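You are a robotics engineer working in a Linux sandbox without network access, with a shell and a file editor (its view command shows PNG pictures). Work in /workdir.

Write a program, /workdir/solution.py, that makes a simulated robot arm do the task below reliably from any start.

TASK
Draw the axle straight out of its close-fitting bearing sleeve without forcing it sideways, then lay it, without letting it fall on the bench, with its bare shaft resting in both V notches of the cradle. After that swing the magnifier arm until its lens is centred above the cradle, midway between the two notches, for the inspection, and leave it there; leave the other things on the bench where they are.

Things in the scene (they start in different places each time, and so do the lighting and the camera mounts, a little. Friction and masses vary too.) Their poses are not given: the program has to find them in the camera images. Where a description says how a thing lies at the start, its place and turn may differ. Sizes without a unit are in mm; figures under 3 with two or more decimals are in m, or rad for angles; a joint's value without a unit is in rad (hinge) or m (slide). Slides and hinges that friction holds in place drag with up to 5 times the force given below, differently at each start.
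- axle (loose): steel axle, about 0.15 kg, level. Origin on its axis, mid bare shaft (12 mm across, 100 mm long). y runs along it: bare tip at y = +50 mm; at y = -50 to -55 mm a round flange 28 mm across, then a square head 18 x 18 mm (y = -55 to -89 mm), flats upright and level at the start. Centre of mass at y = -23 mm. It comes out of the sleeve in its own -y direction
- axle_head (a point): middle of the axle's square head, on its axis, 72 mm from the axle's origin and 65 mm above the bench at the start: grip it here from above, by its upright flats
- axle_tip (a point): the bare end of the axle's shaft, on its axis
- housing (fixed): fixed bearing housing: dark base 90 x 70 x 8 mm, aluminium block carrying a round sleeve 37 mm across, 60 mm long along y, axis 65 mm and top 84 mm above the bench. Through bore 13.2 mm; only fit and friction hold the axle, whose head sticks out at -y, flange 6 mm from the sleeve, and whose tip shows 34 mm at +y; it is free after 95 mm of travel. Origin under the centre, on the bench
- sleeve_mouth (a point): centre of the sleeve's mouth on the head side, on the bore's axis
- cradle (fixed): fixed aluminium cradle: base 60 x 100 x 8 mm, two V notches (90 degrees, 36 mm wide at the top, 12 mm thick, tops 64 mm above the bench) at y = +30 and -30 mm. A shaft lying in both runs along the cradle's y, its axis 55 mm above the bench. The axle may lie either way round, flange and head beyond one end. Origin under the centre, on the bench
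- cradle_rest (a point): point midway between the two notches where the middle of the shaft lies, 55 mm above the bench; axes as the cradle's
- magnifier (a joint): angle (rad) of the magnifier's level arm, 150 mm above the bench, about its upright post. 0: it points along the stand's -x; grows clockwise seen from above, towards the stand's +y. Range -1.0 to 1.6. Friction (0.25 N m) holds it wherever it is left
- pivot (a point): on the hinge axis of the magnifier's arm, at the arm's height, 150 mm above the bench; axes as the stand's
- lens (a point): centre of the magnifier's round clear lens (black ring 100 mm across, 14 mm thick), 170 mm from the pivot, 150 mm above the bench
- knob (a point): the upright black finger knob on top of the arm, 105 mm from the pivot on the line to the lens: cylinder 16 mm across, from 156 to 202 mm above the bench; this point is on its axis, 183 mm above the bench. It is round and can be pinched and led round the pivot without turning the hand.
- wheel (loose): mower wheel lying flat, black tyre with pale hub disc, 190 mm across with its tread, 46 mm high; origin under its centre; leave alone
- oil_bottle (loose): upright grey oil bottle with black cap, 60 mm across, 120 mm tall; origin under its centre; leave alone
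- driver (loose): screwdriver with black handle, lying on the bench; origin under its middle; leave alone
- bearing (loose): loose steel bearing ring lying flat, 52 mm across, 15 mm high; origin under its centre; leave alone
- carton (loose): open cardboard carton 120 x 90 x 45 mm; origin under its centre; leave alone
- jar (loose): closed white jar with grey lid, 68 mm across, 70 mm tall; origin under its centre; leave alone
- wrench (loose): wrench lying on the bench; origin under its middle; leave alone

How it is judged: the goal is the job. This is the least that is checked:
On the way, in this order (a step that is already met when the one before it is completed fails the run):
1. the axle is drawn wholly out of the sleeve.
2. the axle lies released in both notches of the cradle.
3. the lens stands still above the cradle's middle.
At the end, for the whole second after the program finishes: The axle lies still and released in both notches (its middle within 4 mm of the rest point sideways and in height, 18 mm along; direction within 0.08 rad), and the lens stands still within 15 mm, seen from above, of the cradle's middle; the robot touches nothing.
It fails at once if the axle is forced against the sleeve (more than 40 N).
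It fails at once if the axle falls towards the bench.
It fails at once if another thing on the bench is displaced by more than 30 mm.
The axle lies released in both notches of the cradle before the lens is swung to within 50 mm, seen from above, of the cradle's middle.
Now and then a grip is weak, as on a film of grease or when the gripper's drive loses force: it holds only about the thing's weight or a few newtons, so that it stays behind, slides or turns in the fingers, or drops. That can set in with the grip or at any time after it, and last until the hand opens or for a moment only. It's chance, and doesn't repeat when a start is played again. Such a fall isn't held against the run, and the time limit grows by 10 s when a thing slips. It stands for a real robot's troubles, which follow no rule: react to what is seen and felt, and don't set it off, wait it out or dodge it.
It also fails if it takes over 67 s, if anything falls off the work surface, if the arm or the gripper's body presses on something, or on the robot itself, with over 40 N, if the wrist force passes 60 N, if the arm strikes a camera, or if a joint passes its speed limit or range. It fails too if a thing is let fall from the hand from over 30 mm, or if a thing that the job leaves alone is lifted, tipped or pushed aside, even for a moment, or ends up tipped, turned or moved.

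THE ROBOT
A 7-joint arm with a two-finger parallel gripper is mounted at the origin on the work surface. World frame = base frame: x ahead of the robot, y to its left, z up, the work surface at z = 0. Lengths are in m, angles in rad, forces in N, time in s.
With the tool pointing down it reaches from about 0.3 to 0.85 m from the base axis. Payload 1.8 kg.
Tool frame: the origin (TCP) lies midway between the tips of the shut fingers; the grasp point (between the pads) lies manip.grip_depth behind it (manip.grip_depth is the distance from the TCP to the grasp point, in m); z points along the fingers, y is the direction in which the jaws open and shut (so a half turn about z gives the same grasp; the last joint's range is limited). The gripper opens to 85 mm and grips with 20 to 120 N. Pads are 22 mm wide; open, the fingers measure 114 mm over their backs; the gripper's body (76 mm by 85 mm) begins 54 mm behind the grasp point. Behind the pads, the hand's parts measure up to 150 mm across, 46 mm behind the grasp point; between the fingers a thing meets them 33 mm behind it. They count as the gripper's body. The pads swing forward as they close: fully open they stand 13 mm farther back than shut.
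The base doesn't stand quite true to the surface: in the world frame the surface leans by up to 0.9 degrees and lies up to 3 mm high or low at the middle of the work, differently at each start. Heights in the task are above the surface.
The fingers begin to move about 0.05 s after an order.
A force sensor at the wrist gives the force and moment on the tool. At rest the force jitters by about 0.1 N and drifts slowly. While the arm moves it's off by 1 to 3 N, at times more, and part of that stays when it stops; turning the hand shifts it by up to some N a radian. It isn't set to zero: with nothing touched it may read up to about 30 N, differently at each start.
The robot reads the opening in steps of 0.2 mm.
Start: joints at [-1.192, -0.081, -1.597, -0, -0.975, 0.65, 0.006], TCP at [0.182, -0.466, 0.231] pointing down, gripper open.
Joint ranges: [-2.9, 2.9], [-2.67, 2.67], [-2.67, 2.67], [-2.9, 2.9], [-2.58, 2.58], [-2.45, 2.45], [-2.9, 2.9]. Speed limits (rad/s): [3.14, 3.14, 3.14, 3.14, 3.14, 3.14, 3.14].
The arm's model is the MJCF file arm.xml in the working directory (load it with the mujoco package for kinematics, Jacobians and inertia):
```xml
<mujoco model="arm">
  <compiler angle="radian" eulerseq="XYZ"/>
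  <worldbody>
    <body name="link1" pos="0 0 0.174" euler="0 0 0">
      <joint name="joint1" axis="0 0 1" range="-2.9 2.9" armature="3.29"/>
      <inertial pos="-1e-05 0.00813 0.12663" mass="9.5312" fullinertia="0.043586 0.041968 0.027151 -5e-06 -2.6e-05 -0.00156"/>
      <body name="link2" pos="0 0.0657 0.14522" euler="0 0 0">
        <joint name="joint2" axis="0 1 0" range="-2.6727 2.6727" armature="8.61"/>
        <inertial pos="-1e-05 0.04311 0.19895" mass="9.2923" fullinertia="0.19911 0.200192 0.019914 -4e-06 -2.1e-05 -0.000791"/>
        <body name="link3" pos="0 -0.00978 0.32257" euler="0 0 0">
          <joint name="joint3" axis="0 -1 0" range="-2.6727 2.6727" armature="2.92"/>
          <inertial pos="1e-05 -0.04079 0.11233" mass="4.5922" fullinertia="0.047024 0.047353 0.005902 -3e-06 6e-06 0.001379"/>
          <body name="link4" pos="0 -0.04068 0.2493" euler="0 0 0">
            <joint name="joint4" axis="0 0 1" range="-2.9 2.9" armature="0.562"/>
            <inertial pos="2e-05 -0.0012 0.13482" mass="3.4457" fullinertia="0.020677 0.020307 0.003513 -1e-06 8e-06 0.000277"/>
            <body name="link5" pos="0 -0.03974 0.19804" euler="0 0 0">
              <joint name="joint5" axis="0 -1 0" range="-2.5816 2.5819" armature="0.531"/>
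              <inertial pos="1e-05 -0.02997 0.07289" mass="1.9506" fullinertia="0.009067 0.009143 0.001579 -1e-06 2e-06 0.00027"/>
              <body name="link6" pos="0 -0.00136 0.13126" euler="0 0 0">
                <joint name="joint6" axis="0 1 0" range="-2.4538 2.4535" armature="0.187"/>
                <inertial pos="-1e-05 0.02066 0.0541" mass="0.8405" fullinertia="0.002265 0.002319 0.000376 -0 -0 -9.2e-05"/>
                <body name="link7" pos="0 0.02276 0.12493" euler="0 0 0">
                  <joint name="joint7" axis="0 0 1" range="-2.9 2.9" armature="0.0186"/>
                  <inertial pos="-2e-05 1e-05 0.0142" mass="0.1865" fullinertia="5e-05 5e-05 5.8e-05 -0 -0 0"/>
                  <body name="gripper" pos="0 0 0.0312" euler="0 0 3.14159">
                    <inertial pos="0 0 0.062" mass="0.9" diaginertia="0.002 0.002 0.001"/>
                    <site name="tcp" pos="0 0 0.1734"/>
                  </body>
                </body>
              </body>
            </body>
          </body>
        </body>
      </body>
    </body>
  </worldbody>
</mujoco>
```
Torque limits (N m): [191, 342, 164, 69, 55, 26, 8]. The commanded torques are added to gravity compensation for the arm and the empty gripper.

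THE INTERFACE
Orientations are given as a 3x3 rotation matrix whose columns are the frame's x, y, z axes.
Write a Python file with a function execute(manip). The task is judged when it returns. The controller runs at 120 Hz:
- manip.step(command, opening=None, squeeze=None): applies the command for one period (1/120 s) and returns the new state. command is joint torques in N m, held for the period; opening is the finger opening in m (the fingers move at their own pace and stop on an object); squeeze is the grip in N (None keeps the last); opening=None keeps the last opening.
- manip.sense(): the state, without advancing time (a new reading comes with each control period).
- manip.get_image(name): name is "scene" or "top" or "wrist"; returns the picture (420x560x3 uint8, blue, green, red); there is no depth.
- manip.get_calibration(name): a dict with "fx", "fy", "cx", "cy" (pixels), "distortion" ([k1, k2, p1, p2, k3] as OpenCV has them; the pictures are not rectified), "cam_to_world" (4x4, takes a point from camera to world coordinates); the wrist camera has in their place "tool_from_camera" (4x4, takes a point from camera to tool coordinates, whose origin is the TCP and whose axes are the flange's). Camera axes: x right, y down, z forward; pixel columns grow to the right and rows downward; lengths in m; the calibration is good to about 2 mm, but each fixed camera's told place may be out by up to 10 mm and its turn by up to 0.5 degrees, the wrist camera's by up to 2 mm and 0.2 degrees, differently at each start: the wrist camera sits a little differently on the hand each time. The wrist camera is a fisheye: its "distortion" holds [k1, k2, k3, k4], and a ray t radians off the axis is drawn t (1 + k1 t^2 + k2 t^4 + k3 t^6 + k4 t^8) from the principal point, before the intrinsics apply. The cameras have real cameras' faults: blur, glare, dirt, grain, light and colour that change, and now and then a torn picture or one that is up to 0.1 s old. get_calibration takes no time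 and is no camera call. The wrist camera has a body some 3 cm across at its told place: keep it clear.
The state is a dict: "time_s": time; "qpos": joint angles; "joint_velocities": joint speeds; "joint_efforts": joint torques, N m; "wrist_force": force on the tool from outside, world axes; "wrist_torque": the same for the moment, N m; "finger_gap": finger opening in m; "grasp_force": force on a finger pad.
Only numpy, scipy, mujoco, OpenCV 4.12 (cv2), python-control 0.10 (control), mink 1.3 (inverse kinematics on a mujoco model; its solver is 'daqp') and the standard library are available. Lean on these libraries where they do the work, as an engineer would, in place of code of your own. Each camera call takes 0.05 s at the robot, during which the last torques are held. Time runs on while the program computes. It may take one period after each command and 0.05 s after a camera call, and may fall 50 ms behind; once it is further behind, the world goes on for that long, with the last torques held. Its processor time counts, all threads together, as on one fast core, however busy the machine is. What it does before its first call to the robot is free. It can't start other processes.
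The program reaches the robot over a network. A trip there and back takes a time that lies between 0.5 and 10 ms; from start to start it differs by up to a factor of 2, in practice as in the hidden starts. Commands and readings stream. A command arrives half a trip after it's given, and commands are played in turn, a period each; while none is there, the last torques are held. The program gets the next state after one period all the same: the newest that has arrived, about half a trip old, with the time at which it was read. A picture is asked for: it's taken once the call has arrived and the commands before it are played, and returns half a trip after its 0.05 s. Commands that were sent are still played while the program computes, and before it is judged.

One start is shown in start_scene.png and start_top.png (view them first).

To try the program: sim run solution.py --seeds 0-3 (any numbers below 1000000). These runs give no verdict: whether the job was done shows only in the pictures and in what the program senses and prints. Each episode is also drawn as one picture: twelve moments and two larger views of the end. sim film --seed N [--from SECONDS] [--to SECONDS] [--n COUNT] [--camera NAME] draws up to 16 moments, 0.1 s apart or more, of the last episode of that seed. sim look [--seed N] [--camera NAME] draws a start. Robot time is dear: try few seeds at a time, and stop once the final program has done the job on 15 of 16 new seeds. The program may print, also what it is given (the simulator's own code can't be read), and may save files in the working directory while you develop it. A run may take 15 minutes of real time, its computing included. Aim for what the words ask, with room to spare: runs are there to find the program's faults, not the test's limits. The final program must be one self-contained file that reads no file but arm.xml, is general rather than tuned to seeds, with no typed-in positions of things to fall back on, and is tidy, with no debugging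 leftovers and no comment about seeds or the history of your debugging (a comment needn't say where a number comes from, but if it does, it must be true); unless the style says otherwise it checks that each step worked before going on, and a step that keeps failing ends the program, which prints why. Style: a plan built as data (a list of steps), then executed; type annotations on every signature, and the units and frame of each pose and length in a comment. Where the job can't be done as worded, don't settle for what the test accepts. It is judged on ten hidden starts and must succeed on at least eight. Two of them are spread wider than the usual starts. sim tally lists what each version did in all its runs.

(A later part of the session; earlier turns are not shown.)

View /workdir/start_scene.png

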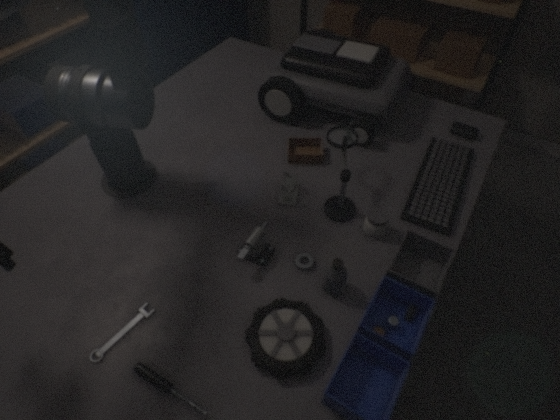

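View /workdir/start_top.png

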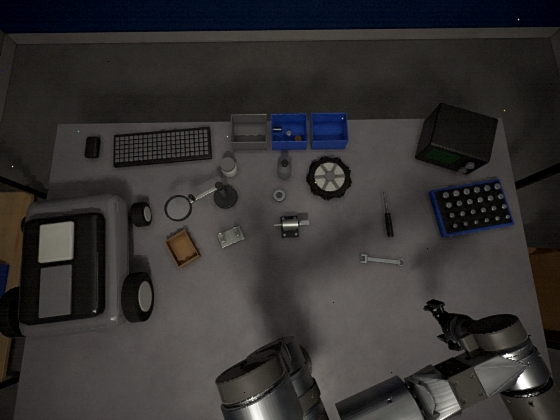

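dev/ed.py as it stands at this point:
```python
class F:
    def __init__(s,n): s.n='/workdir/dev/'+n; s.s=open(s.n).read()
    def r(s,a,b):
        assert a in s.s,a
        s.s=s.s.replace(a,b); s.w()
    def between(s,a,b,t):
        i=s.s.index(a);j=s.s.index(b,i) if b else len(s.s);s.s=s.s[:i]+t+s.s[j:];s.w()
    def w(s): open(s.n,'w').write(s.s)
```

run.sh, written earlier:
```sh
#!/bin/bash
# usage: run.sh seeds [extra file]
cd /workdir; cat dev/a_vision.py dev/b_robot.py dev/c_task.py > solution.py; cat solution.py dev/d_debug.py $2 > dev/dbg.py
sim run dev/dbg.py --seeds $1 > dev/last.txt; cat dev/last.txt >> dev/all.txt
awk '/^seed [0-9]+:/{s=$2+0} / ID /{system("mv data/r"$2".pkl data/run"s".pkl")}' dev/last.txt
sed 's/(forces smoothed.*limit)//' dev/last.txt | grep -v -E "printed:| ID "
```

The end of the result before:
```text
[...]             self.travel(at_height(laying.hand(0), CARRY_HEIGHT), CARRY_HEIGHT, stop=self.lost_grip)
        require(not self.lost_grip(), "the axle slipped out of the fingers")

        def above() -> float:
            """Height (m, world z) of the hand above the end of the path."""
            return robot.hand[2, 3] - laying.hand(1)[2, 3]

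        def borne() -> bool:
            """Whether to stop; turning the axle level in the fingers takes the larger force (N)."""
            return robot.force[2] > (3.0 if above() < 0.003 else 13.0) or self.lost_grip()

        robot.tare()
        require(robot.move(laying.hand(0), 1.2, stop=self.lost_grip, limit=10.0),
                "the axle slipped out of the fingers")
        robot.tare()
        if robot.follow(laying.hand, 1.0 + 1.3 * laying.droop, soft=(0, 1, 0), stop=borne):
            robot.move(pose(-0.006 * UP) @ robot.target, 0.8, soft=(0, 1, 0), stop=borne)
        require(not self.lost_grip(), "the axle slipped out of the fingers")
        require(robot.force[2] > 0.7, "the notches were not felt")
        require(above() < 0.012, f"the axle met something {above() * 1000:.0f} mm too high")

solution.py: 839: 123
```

```bash
cd /workdir; sim film --seed 27 --from 18 --to 46 --n 12 --camera wrist; cp $(ls -t pics/part_* | head -1) m.png
```

View /workdir/m.png

```text
picture: /workdir/pics/part_1_27.png
```

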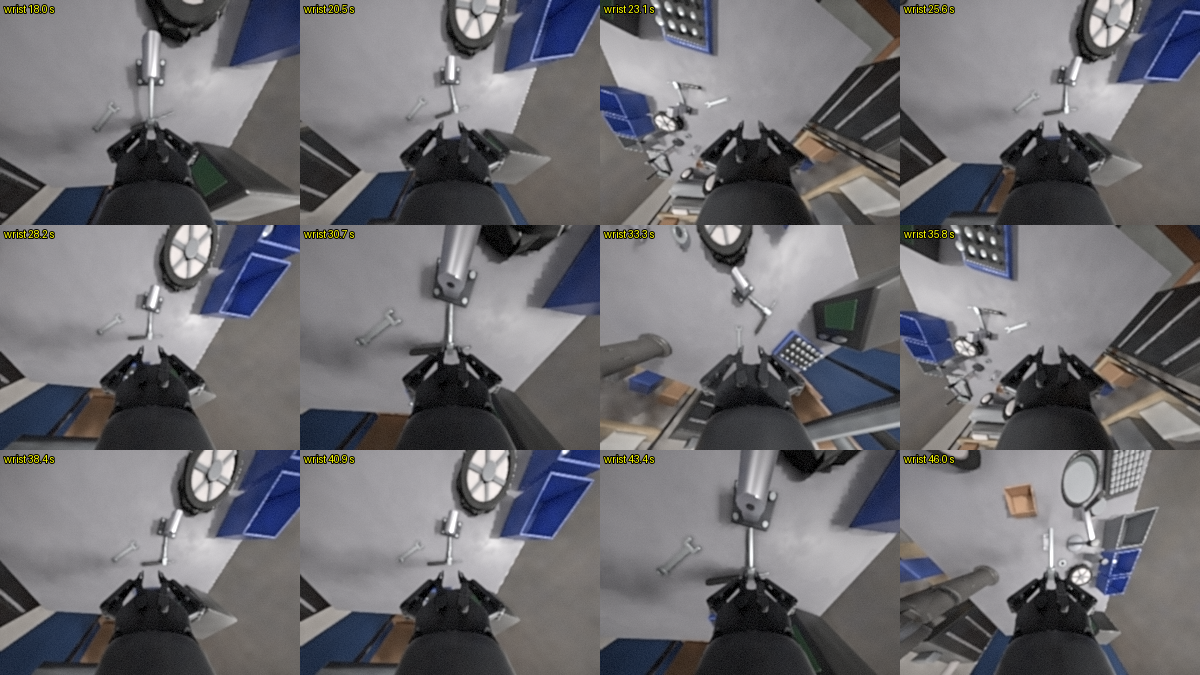

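```bash
cd /workdir/dev; python - <<'E'
from ed import F
t=F('c_task.py')
t.r("        robot.move(grip, 1.1, limit=10.0)\n        robot.tare()\n",'''        if self.axle_place == "bench":
            self.feel_down(grip)
        else:
            robot.move(grip, 1.1, limit=10.0)
        self.held = np.linalg.inv(robot.target) @ grip @ np.linalg.inv(HAND_ON_HEAD)
        robot.tare()
''')
t.r('Frame("hand", np.linalg.inv(HAND_ON_HEAD), IN_HAND)','Frame("hand", self.held, IN_HAND)')
t.r("        held = np.linalg.inv(HAND_ON_HEAD)\n","");t.r('Frame("hand", held @','Frame("hand", self.held @')
t.r("        self.drawn = False ","        self.held = np.eye(4)               # pose of the axle's head in the hand frame, as gripped\n        self.drawn = False ")
t.r("    def grip_axle",'''    def feel_down(self, grip: Array) -> None:
        """Lower the hand to a pose (world) at the bench, stopping short of anything that lies there."""
        robot = self.robot
        robot.move(pose(0.02 * UP) @ grip, 1.0, limit=10.0)
        robot.tare()
        if not robot.move(grip, 1.2, stop=lambda: robot.force[2] > 2.0):
            robot.move(pose(0.002 * UP) @ robot.hand)
        require(robot.target[2, 3] - grip[2, 3] < GRIP_DEPTH, "something lies in the way of the fingers")

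    def grip_axle''')
t.r("        needed = FAINTLY_SEEN if",'''        if self.axle_place == "bench":
            places += nudged(scene.frames["head"], (0, 1), 0.005)
        needed = FAINTLY_SEEN if''')
t.r("a bare bench gives 0","a bare bench gives about 0")
t.r('FAINTLY_SEEN, "the housing was not seen from close by")','FAINTLY_SEEN,\n                "the housing was not seen from close by")')
t.r("HALF_TURNS = turns((0, 0, 0), 2)","HALF_TURNS = turns((0, 0, 0), 2)                # poses, in a part's own frame, of its two ways round")
t.r("    def release_knob",'''    def summary(self) -> str:
        """The last measured offsets of the axle and the lens (mm, cradle frame)."""
        axle, arm = (np.linalg.inv(self.scene.where("cradle")) @ self.scene.where(p) for p in ("axle", "arm"))
        across, along, up = 1000 * np.abs(axle[:3, 3] - REST_HEIGHT * UP)
        lens = 1000 * np.linalg.norm(apply(arm, (LENS_REACH, 0, 0))[:2])
        return (f"the axle lies {across:.1f} mm across, {along:.1f} mm along and {up:.1f} mm in height "
                f"from the rest point; the lens stands {lens:.1f} mm from the cradle's middle")

    def release_knob''')
i=t.s.index("    def summary");j=t.s.index("    def release_knob");k=t.s.index("\n\n@dataclass(frozen=True)\nclass Step")
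t.s=t.s[:i]+t.s[j:k]+"\n"+t.s[i:j].rstrip()+"\n"+t.s[k:];t.w()
t.r('print("Done: the axle lies in the cradle and the lens stands over it.")','print(f"Done: {job.summary()}.")')
F('a_vision.py').r('''cells, cell)]
        best''','''cells, cell)]
            self.pause()
        best''')
E
cd ..; dev/run.sh 27 dev/i.py; tail -135 solution.py
```

```text
seed 27: ran (52.77 s)
  peaks : {'wrist_N': 10.01, 'joint_speed': 0.71}
    12.1 measure housing |F|max [2.3 2.7 1.9] gap 44.0 grasp 0..0
       bench [-0.0048  0.0065 -0.012 ] wrist [-0.0004  0.0006  0.0002] r 169.7
    14.5 grip axle |F|max [1.3 2.  3.2] gap 16.9 grasp 0..51
       17.0 head in hand ev 0.52 [  0.8   0.2 -11.8] [ 0.997 -0.003  0.072]
       19.1 head in hand ev 0.33 [ 7.6  1.  -7. ] [0.826 0.004 0.563]
    19.1 draw axle |F|max [1.9 1.8 6.2] gap 5.4 grasp 0..0
    19.1 lay axle |F|max [0.  0.1 0.3] gap 1.8 grasp 0..0
       hand vs rest [-488.8  191.2   -6.5] [-0.  -0.1  0.3]
    19.1 s: 'lay axle' failed: the axle slipped out of the fingers
       23.9 head in bench ev 0.42 [ 646.8 -427.2   21.6] [-0.137  0.989 -0.048]
       27.1 head in bench ev 0.39 [ 648.2 -424.4   17.8] [-0.16   0.984 -0.084]
       29.1 head in bench ev 0.45 [ 646.6 -424.    19. ] [-0.141  0.986 -0.09 ]
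    29.1 find axle |F|max [3.9 3.4 3.1] gap 44.0 grasp 0..0
    32.7 grip axle |F|max [1.7 1.2 5.9] gap 16.9 grasp 0..45
       36.4 head in hand ev 0.53 [-0.2  0.  -4.2] [ 0.978 -0.002  0.21 ]
    39.3 lay axle |F|max [3.5 2.3 8. ] gap 16.9 grasp 44..45
       hand vs rest [ 0.7  0.4 -2.8] [-0.1  0.5  7.4]
       41.3 head in cradle ev 0.43 [ 0.6 64.5 54.6] [-0.003 -1.     0.002]
    41.3 release axle |F|max [1.8 1.9 7.4] gap 44.0 grasp 0..0
    46.2 grip knob |F|max [1.6 3.4 3.8] gap 14.7 grasp 0..51
    48.9 swing lens |F|max [ 3.9  7.3 10.1] gap 14.7 grasp 50..50
       51.5 arm in stand ev 0.72 [0. 0. 0.] [-0.88   0.476  0.   ]
    51.5 release knob |F|max [4.2 4.9 2.6] gap 44.0 grasp 0..0
       lens miss -0.6
    Done: the axle lies 0.4 mm across, 7.5 mm along and 0.3 mm in height from the rest point; the lens stands 0.7 mm from the cradle's middle.
seed 27 drawn, picture: /workdir/pics/film_64_27.png
1 run
        self.find_axle()
        require(self.axle_seated(), "the axle does not lie in both notches")

    def axle_known(self) -> bool:
        """Whether the axle is untouched since it was last seen, or is being carried."""
        return "axle" not in self.touched or self.axle_fetched()

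    def axle_fetched(self) -> bool:
        """Whether the axle is in the hand and clear of the sleeve, or already laid."""
        held = self.axle_place == "hand" and self.robot.opening == 0 and not self.lost_grip()
        return (held and self.drawn) or self.axle_seated()

    def axle_seated(self) -> bool:
        """Whether the axle's measured pose is that of a shaft lying in both notches."""
        if self.axle_place != "cradle" or "axle" in self.touched:
            return False
        axle = np.linalg.inv(self.scene.where("cradle")) @ self.scene.where("axle")
        miss = np.abs(axle[:3, 3] - REST_HEIGHT * UP)
        return bool(np.all(miss < (0.004, 0.015, 0.005)) and abs(axle[1, 1]) > np.cos(0.08))

    # The magnifier

    def swing_left(self) -> float:
        """Angle (rad, about z) from the magnifier's arm to the cradle's middle."""
        return heading(apply(np.linalg.inv(self.scene.where("arm")), self.scene.where("cradle")[:3, 3]))

    def knob_pose(self, swing: float) -> Array:
        """Hand pose (world) on the knob after a further `swing` (rad), jaws along its path."""
        arm = self.scene.where("arm")

        def hand(angle: float, yaw: float) -> Array:
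            return arm @ pose(turn=angle * UP) @ hand_down((KNOB_REACH, 0, KNOB_HEIGHT), yaw)

        yaw = 0.0 if abs(relative_yaw(hand(self.swing_left() / 2, 0.0))) < np.pi / 2 else np.pi
        return within_turn(hand(swing, yaw))

    def grip_knob(self) -> None:
        """Come down on the knob and pinch it."""
        robot, grip = self.robot, self.knob_pose(0.0)
        self.touched.add("arm")
        self.travel(at_height(grip, SAFE_HEIGHT), SAFE_HEIGHT)
        robot.tare()
        robot.move(grip, 0.9, limit=15.0)
        robot.tare()
        robot.set_fingers(0.0, 50.0, soft=(0, 1, 0))
        require(0.012 < robot.gap < 0.020, f"the fingers closed to {robot.gap * 1000:.0f} mm, not on the knob")

    def swing_lens(self) -> None:
        """Lead the knob round the pivot until the arm points at the cradle's middle."""
        robot, swing = self.robot, self.swing_left()
        held = np.linalg.inv(self.knob_pose(0.0)) @ robot.target
        robot.follow(lambda share: self.knob_pose(share * swing) @ held, 0.8 + 1.5 * abs(swing),
                     soft=(1, 0, 1), stop=self.lost_grip, limit=35.0)
        robot.hold(0.3)
        require(not self.lost_grip(), "the knob slipped out of the fingers")

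    def find_lens(self) -> None:
        """Let go of the knob, rise, and measure the arm's angle."""
        robot, scene = self.robot, self.scene
        robot.set_fingers(OPENING, 20.0)
        middle = scene.where("cradle")[:3, 3]
        self.travel(self.camera_over(middle + 0.06 * unit(middle), heading(middle), SAFE_HEIGHT), SAFE_HEIGHT)
        candidates = [Frame("stand", place, HINGED) for place in turns((0, 0, 0), 120)]
        require(scene.choose([self.look()], "arm", ["arm"], candidates) > CLEARLY_SEEN, "the lens was not seen")
        self.touched.discard("arm")

    def lens_measured(self) -> bool:
        """Whether the magnifier is untouched since it was last seen."""
        return "arm" not in self.touched

    def lens_centred(self) -> bool:
        """Whether the lens was last seen within 5 mm, along its path, of the cradle's middle."""
        return LENS_REACH * abs(self.swing_left()) < 0.005

    def release_knob(self) -> None:
        """Let go, and check by sight that the lens stands over the cradle's middle."""
        self.find_lens()
        require(self.lens_centred(), f"the lens is still {self.swing_left():.2f} rad from the cradle's middle")

    def summary(self) -> str:
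        """The last measured offsets of the axle and the lens (mm, cradle frame)."""
        axle, arm = (np.linalg.inv(self.scene.where("cradle")) @ self.scene.where(p) for p in ("axle", "arm"))
        across, along, up = 1000 * np.abs(axle[:3, 3] - REST_HEIGHT * UP)
        lens = 1000 * np.linalg.norm(apply(arm, (LENS_REACH, 0, 0))[:2])
        return (f"the axle lies {across:.1f} mm across, {along:.1f} mm along and {up:.1f} mm in height "
                f"from the rest point; the lens stands {lens:.1f} mm from the cradle's middle")


@dataclass(frozen=True)
class Step:
    """One entry of the plan."""
    name: str
    action: Callable[[Job], None]                   # raises StepFailed unless it worked
    retry_from: str                                 # the step at which to go on after a failure
    skip_if: Callable[[Job], bool] | None = None    # true when there is nothing for it to do


PLAN = [
    Step("find fixtures", Job.find_fixtures, "find fixtures"),
    Step("find cradle", Job.find_cradle, "find fixtures"),
    Step("measure housing", Job.measure_housing, "find fixtures"),
    Step("find axle", Job.find_axle, "find axle", Job.axle_known),
    Step("grip axle", Job.grip_axle, "find axle", Job.axle_fetched),
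    Step("draw axle", Job.draw_axle, "find axle", Job.axle_fetched),
    Step("lay axle", Job.lay_axle, "find axle", Job.axle_seated),
    Step("release axle", Job.release_axle, "find axle", Job.axle_seated),
    Step("find lens", Job.find_lens, "find lens", Job.lens_measured),
    Step("grip knob", Job.grip_knob, "find lens", Job.lens_centred),
    Step("swing lens", Job.swing_lens, "find lens", Job.lens_centred),
    Step("release knob", Job.release_knob, "find lens", Job.lens_centred),
]
ATTEMPTS = 4    # failures of one step that end the program


def execute(manip: Any) -> None:
    """Run the plan, going back after a failed step and giving up on one that keeps failing."""
    cv2.setNumThreads(1)
    job = Job(manip)
    names = [step.name for step in PLAN]
    failures: Counter[str] = Counter()
    index = 0
    while index < len(PLAN):
        step = PLAN[index]
        try:
            if not (step.skip_if and step.skip_if(job)):
                step.action(job)
            index += 1
        except StepFailed as failure:
            print(f"{job.robot.state['time_s']:.1f} s: '{step.name}' failed: {failure}")
            failures[step.name] += 1
            if failures[step.name] == ATTEMPTS:
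                print(f"Giving up: '{step.name}' failed {ATTEMPTS} times.")
                return
            index = names.index(step.retry_from)
    print(f"Done: {job.summary()}.")
```

```bash
cd /workdir; python - <<'E'
import ast,re
s=open('solution.py').read();T=ast.parse(s)
for n in ast.walk(T):
    if isinstance(n,ast.FunctionDef):
        a=n.args
        if n.returns is None or any(x.annotation is None and x.arg!='self' for x in a.args+[y for y in (a.kwarg,a.vararg) if y]): print('unannotated',n.name)
        if len(re.findall(r'\b'+n.name+r'\b',s))<2: print('unused',n.name)
for c in set(re.findall(r'\b[A-Z][A-Z_]{2,}\b',s)):
    if len(re.findall(r'\b'+c+r'\b',s))<2: print('once',c)
E
md5sum solution.py; for r in 1000-1003 1004-1007; do sim run solution.py --seeds $r | sed 's/(forces smoothed.*limit)//' | grep -v printed:; done
```

```text
unused execute
once INTER_LINEAR
once INTER_CUBIC
once BORDER_REPLICATE
once MORPH_ELLIPSE
0505ab907f2b84d671149a2482fd7d0e  solution.py
seed 1000: ran (37.14 s)
  peaks : {'wrist_N': 11.36, 'joint_speed': 0.69}
    Done: the axle lies 1.0 mm across, 5.8 mm along and 1.4 mm in height from the rest point; the lens stands 1.7 mm from the cradle's middle.
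seed 1001: ran (38.68 s)
  peaks : {'wrist_N': 9.84, 'joint_speed': 0.69}
    Done: the axle lies 0.2 mm across, 5.6 mm along and 0.5 mm in height from the rest point; the lens stands 2.8 mm from the cradle's middle.
seed 1002: ran (37.5 s)
  peaks : {'wrist_N': 8.92, 'joint_speed': 0.69}
    Done: the axle lies 0.3 mm across, 6.2 mm along and 0.8 mm in height from the rest point; the lens stands 1.8 mm from the cradle's middle.
seed 1003: ran (38.98 s)
  peaks : {'wrist_N': 8.49, 'joint_speed': 0.69}
    Done: the axle lies 0.3 mm across, 5.9 mm along and 0.4 mm in height from the rest point; the lens stands 0.9 mm from the cradle's middle.
seed 1000 drawn, picture: /workdir/pics/film_68_1000.png
seed 1001 drawn, picture: /workdir/pics/film_68_1001.png
seed 1002 drawn, picture: /workdir/pics/film_68_1002.png
seed 1003 drawn, picture: /workdir/pics/film_68_1003.png
4 run
seed 1004: ran (39.48 s, 0.05 s of it while the program computed)
  peaks : {'wrist_N': 8.99, 'joint_speed': 0.69}
    Done: the axle lies 0.9 mm across, 5.3 mm along and 0.1 mm in height from the rest point; the lens stands 0.3 mm from the cradle's middle.
seed 1005: ran (39.7 s, 0.05 s of it while the program computed)
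  peaks : {'wrist_N': 9.49, 'joint_speed': 0.69}
    Done: the axle lies 0.2 mm across, 5.4 mm along and 0.6 mm in height from the rest point; the lens stands 2.0 mm from the cradle's middle.
seed 1006: ran (37.81 s)
  peaks : {'wrist_N': 8.81, 'joint_speed': 0.69}
    Done: the axle lies 1.0 mm across, 5.5 mm along and 0.6 mm in height from the rest point; the lens stands 1.5 mm from the cradle's middle.
seed 1007: ran (38.78 s)
  peaks : {'wrist_N': 8.85, 'joint_speed': 0.69}
    Done: the axle lies 0.4 mm across, 4.6 mm along and 0.6 mm in height from the rest point; the lens stands 2.0 mm from the cradle's middle.
seed 1004 drawn, picture: /workdir/pics/film_72_1004.png
seed 1005 drawn, picture: /workdir/pics/film_72_1005.png
seed 1006 drawn, picture: /workdir/pics/film_72_1006.png
seed 1007 drawn, picture: /workdir/pics/film_72_1007.png
4 run
```

```bash
cd /workdir; for r in 1008-1011 1012-1015; do sim run solution.py --seeds $r | sed 's/(forces smoothed.*limit)//' | grep -v -E "printed:|drawn,"; done
python - <<'E'
import cv2,glob,numpy as np
for k,rng in enumerate((range(1000,1008),range(1008,1016))):
    T=[]
    for s in rng:
        a=cv2.imread(glob.glob(f'pics/film_*_{s}.png')[0]);f,l=a[0:225,0:300],a[450:675,900:1200]
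        z=lambda i:cv2.resize(i[45:225,45:240],(325,300),interpolation=cv2.INTER_CUBIC)
        w=cv2.resize(a[815:935,240:360],(300,300),interpolation=cv2.INTER_CUBIC);cv2.putText(w,str(s),(5,20),0,.7,(0,0,255),2)
        T.append(np.hstack([z(f),z(l),w]))
    cv2.imwrite(f'm{k+3}.png',np.vstack([np.hstack(T[i:i+2]) for i in range(0,8,2)]))
E
```

View /workdir/m3.png

View /workdir/m4.png

```text
seed 1008: ran (39.65 s, 0.05 s of it while the program computed)
  peaks : {'wrist_N': 10.97, 'joint_speed': 0.69}
    Done: the axle lies 2.1 mm across, 5.1 mm along and 1.5 mm in height from the rest point; the lens stands 1.7 mm from the cradle's middle.
seed 1009: ran (38.68 s, 0.05 s of it while the program computed)
  peaks : {'wrist_N': 11.04, 'joint_speed': 0.7}
    Done: the axle lies 0.1 mm across, 5.2 mm along and 1.1 mm in height from the rest point; the lens stands 1.8 mm from the cradle's middle.
seed 1010: ran (39.25 s)
  peaks : {'wrist_N': 8.41, 'joint_speed': 0.69}
    Done: the axle lies 0.0 mm across, 5.6 mm along and 1.7 mm in height from the rest point; the lens stands 1.9 mm from the cradle's middle.
seed 1011: ran (38.33 s, 0.05 s of it while the program computed)
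  peaks : {'wrist_N': 9.0, 'joint_speed': 0.69}
    Done: the axle lies 1.0 mm across, 4.5 mm along and 0.5 mm in height from the rest point; the lens stands 1.7 mm from the cradle's middle.
4 run
seed 1012: ran (38.78 s, 0.1 s of it while the program computed)
  peaks : {'wrist_N': 10.27, 'joint_speed': 0.69}
    Done: the axle lies 0.6 mm across, 5.9 mm along and 1.0 mm in height from the rest point; the lens stands 2.3 mm from the cradle's middle.
seed 1013: ran (39.41 s, 0.15 s of it while the program computed)
  peaks : {'wrist_N': 9.91, 'joint_speed': 0.69}
    Done: the axle lies 0.4 mm across, 4.5 mm along and 1.4 mm in height from the rest point; the lens stands 1.7 mm from the cradle's middle.
seed 1014: ran (38.13 s, 0.1 s of it while the program computed)
  peaks : {'wrist_N': 9.78, 'joint_speed': 0.69}
    Done: the axle lies 0.0 mm across, 5.2 mm along and 1.5 mm in height from the rest point; the lens stands 0.9 mm from the cradle's middle.
seed 1015: ran (38.34 s, 0.1 s of it while the program computed)
  peaks : {'wrist_N': 13.77, 'joint_speed': 0.69}
    Done: the axle lies 1.0 mm across, 5.0 mm along and 1.7 mm in height from the rest point; the lens stands 2.7 mm from the cradle's middle.
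4 run
```

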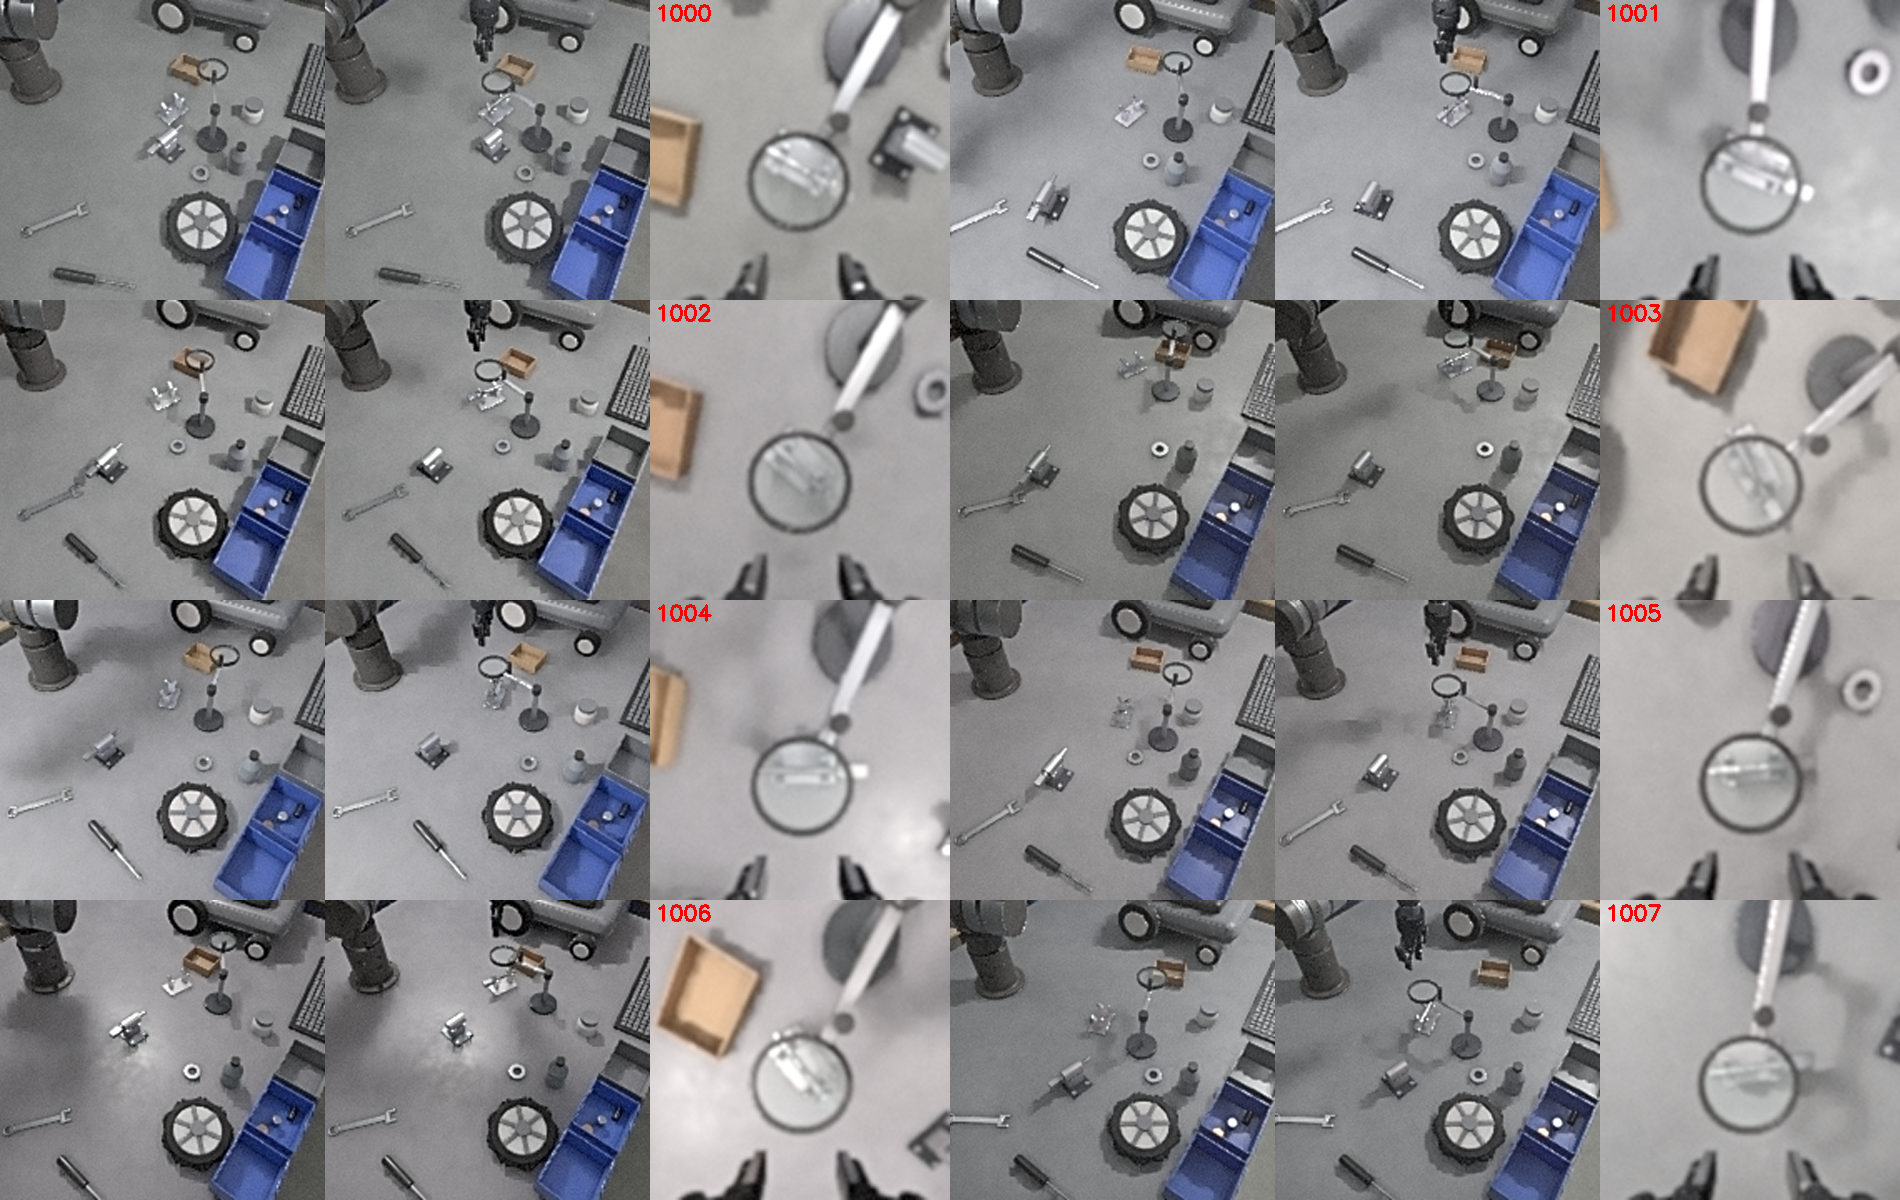

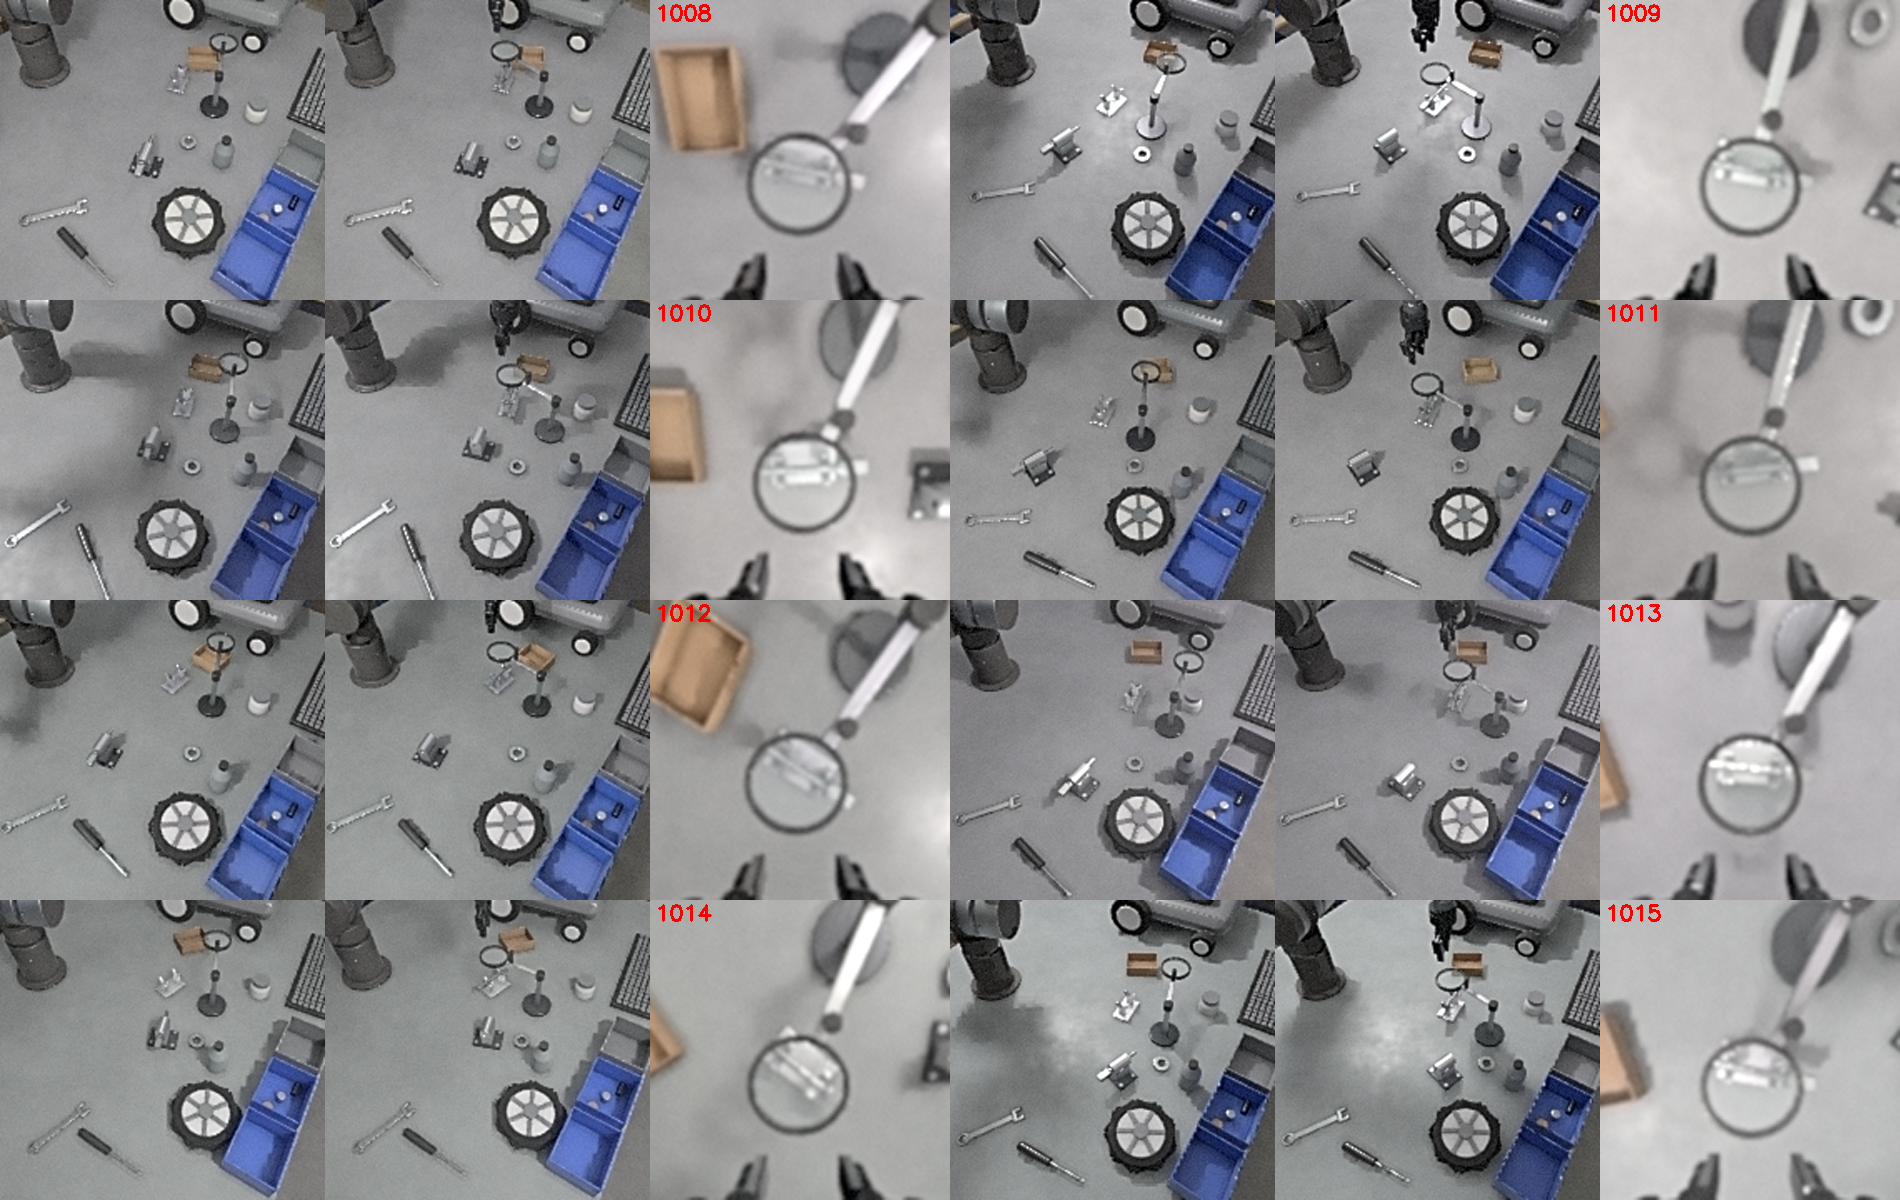

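```bash
cd /workdir; sim tally | cut -c1-190 | tail -60; md5sum solution.py; grep -cE "^seed [0-9]+:" dev/all.txt; grep -c "Done:" dev/all.txt; grep -niE "seed|debug|pickle|open\(" solution.py; rm -f m.png m2.png m3.png m4.png
```

```text
versions 1-14: 50 runs
version 15, dev/dbg.py: 1 runs, on seeds 19; peak wrist force 10 N, highest fall 0 mm, largest shift of a thing to be left alone 0 mm
version 16, dev/dbg.py: 1 runs, on seeds 17; peak wrist force 15 N, highest fall 0 mm, largest shift of a thing to be left alone 0 mm
version 17, dev/dbg.py: 1 runs, on seeds 19; peak wrist force 10 N, highest fall 120 mm, largest shift of a thing to be left alone 0 mm
version 18, dev/dbg.py: 1 runs, on seeds 20; peak wrist force 16 N, highest fall 0 mm, largest shift of a thing to be left alone 0 mm
version 19, dev/dbg.py: 4 runs, on seeds 21-24; peak wrist force 11 N, highest fall 4 mm, largest shift of a thing to be left alone 636 mm
version 20, dev/dbg.py: 1 runs, on seeds 25; peak wrist force 15 N, highest fall 0 mm, largest shift of a thing to be left alone 0 mm
version 21, dev/dbg.py: 1 runs, on seeds 26; peak wrist force 17 N, highest fall 0 mm, largest shift of a thing to be left alone 0 mm
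version 22, dev/dbg.py: 1 runs, on seeds 23; peak wrist force 10 N, highest fall 0 mm, largest shift of a thing to be left alone 0 mm
version 23, dev/dbg.py: 1 runs, on seeds 23; peak wrist force 10 N, highest fall 0 mm, largest shift of a thing to be left alone 0 mm
version 24, dev/dbg.py: 1 runs, on seeds 27; peak wrist force 15 N, highest fall 30 mm, largest shift of a thing to be left alone 27 mm
version 25, dev/dbg.py: 1 runs, on seeds 27; peak wrist force 10 N, highest fall 26 mm, largest shift of a thing to be left alone 26 mm
version 26, solution.py as it stands: 16 runs, on seeds 1000-1015; peak wrist force 14 N, highest fall 0 mm, largest shift of a thing to be left alone 0 mm
0505ab907f2b84d671149a2482fd7d0e  solution.py
40
32
```

```bash
cd /workdir; sim film --seed 27 --from 0 --to 46 --n 3 --camera top; f=$(ls -t pics/part_* | head -1); python - "$f" <<'E'
import cv2,sys,numpy as np
a=cv2.imread(sys.argv[1]);print(a.shape);cv2.imwrite('dev/m.png',cv2.resize(a,None,fx=1.6,fy=1.6,interpolation=cv2.INTER_CUBIC))
E
python - <<'E'
import pickle,cv2,numpy as np
D=pickle.load(open('data/run27.pkl','rb'))
G=[g for n,V,F in D['I'] for c,l,g,h,gp in V if c=='top' and g.astype('f4').mean()>5][:2]
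cv2.imwrite('dev/m2.png',np.hstack([cv2.resize(g.astype('f4')[150:270,320:440],None,fx=5,fy=5,interpolation=cv2.INTER_CUBIC) for g in G]).clip(0,255).astype('u1'))
E
```

View /workdir/dev/m.png

View /workdir/dev/m2.png

```text
picture: /workdir/pics/part_2_27.png
(900, 1200, 3)
```

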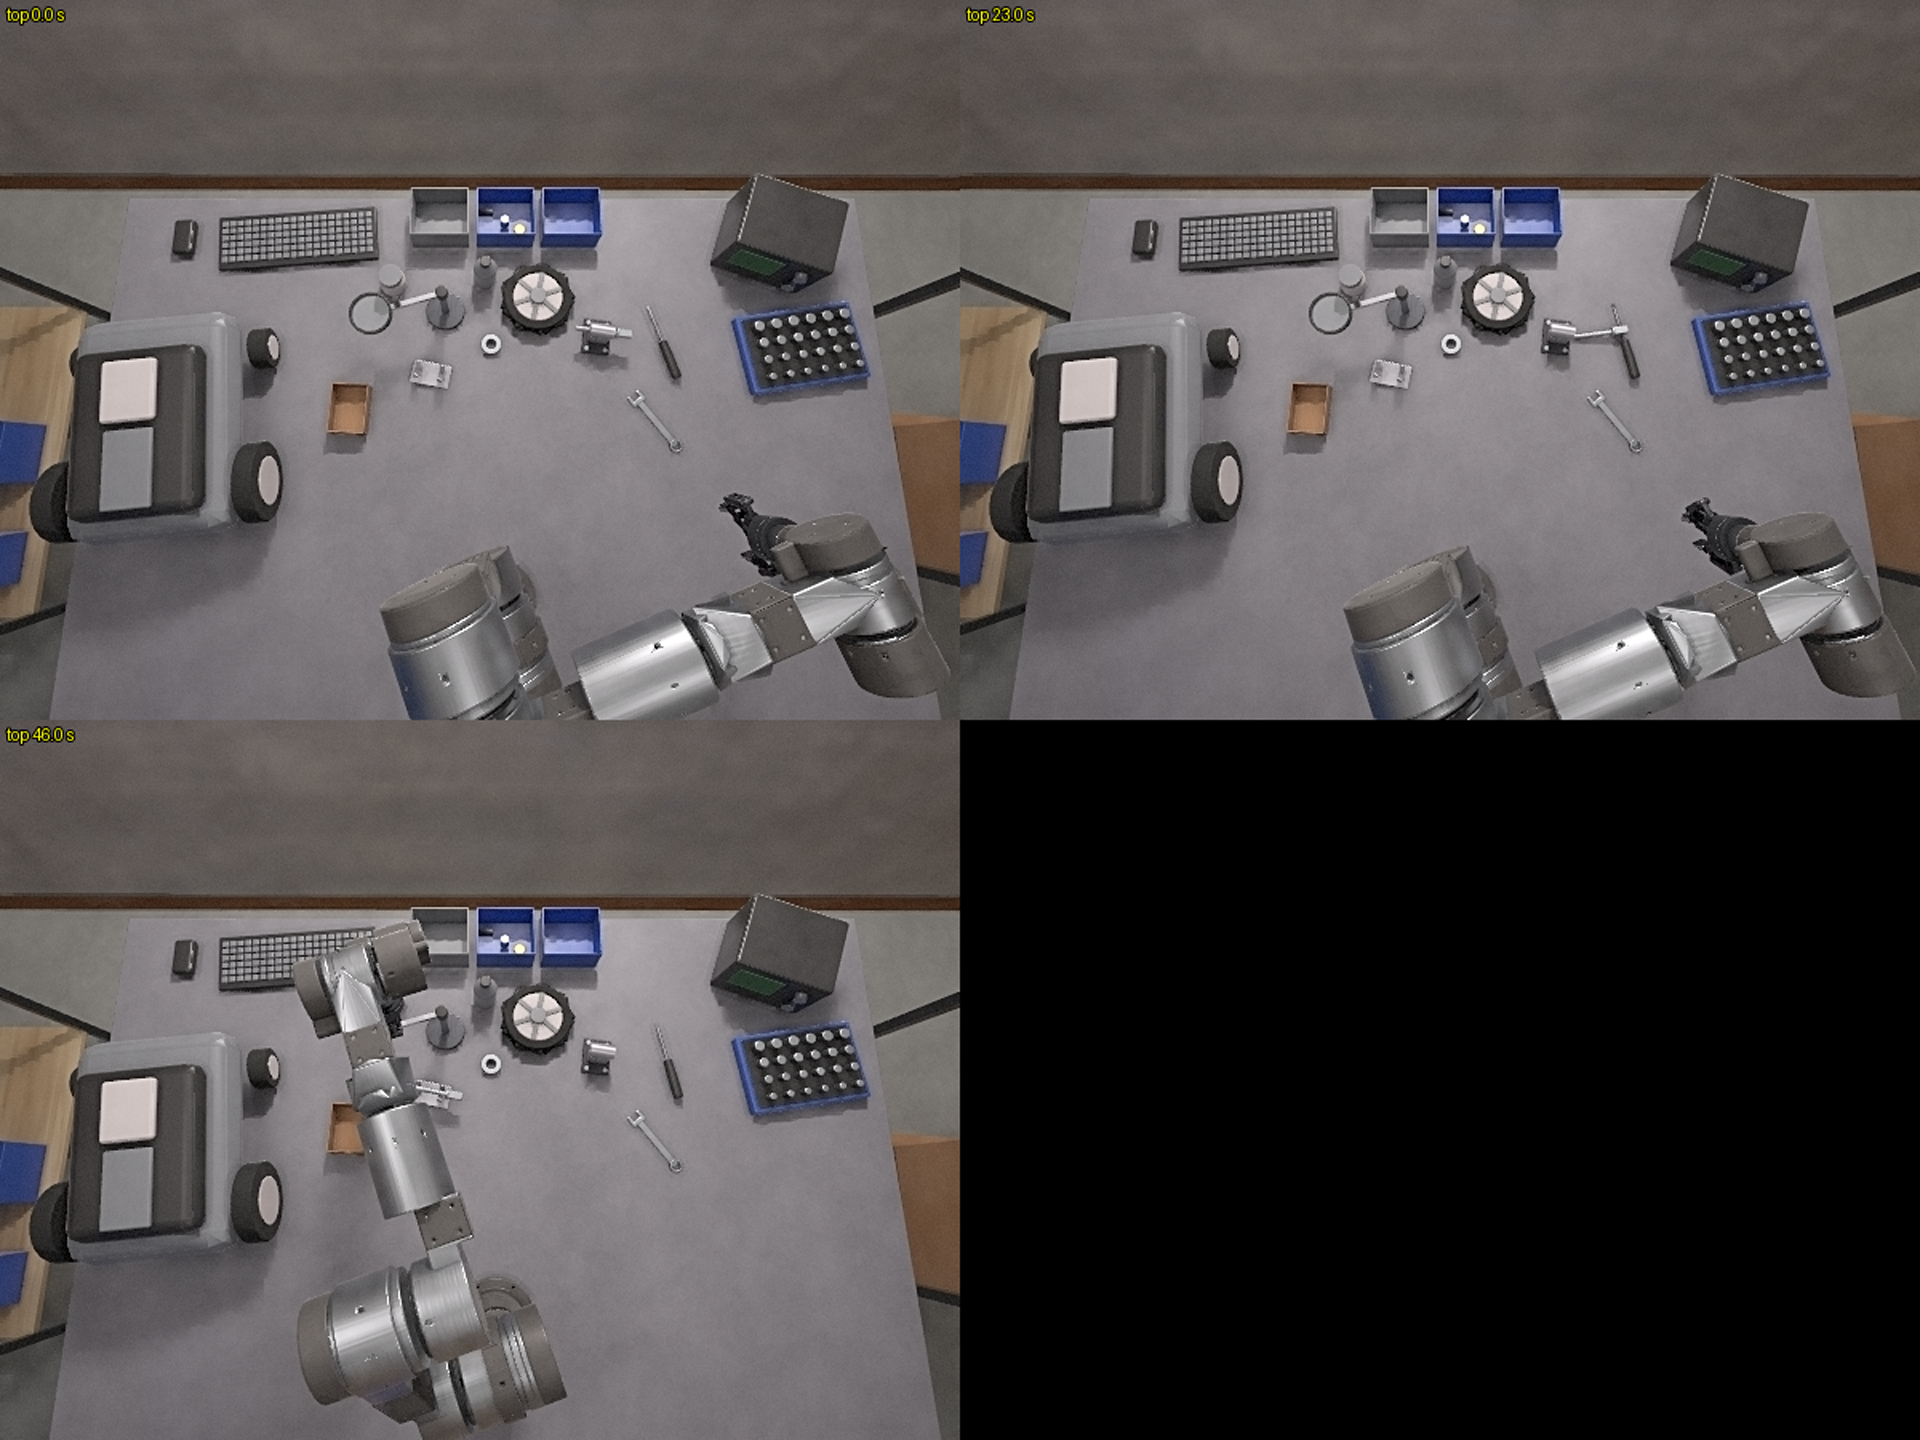

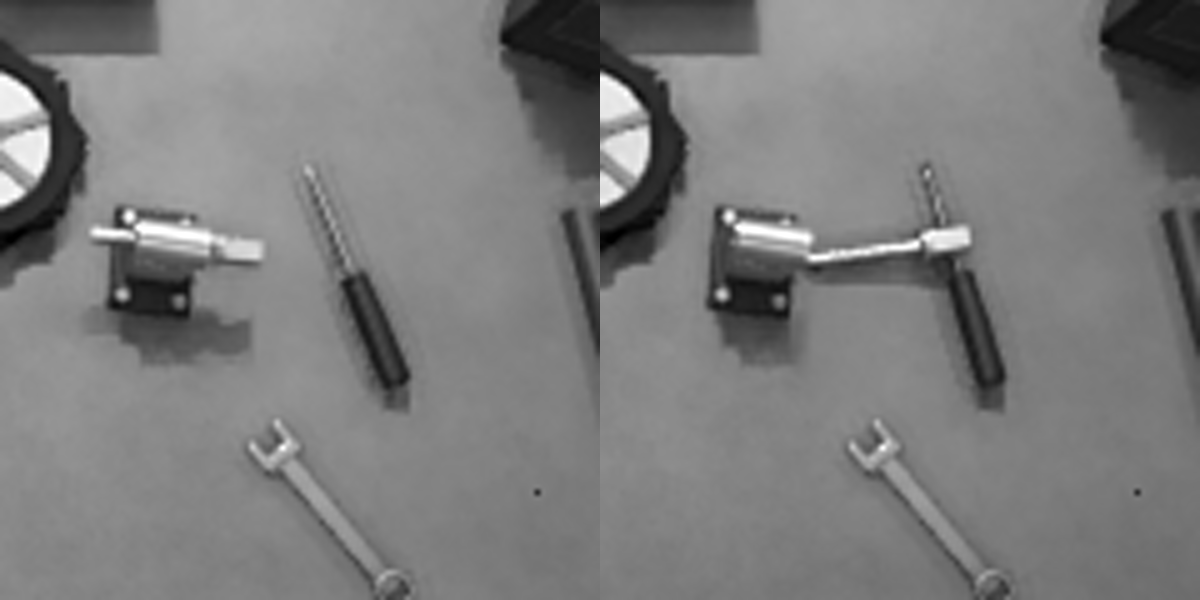

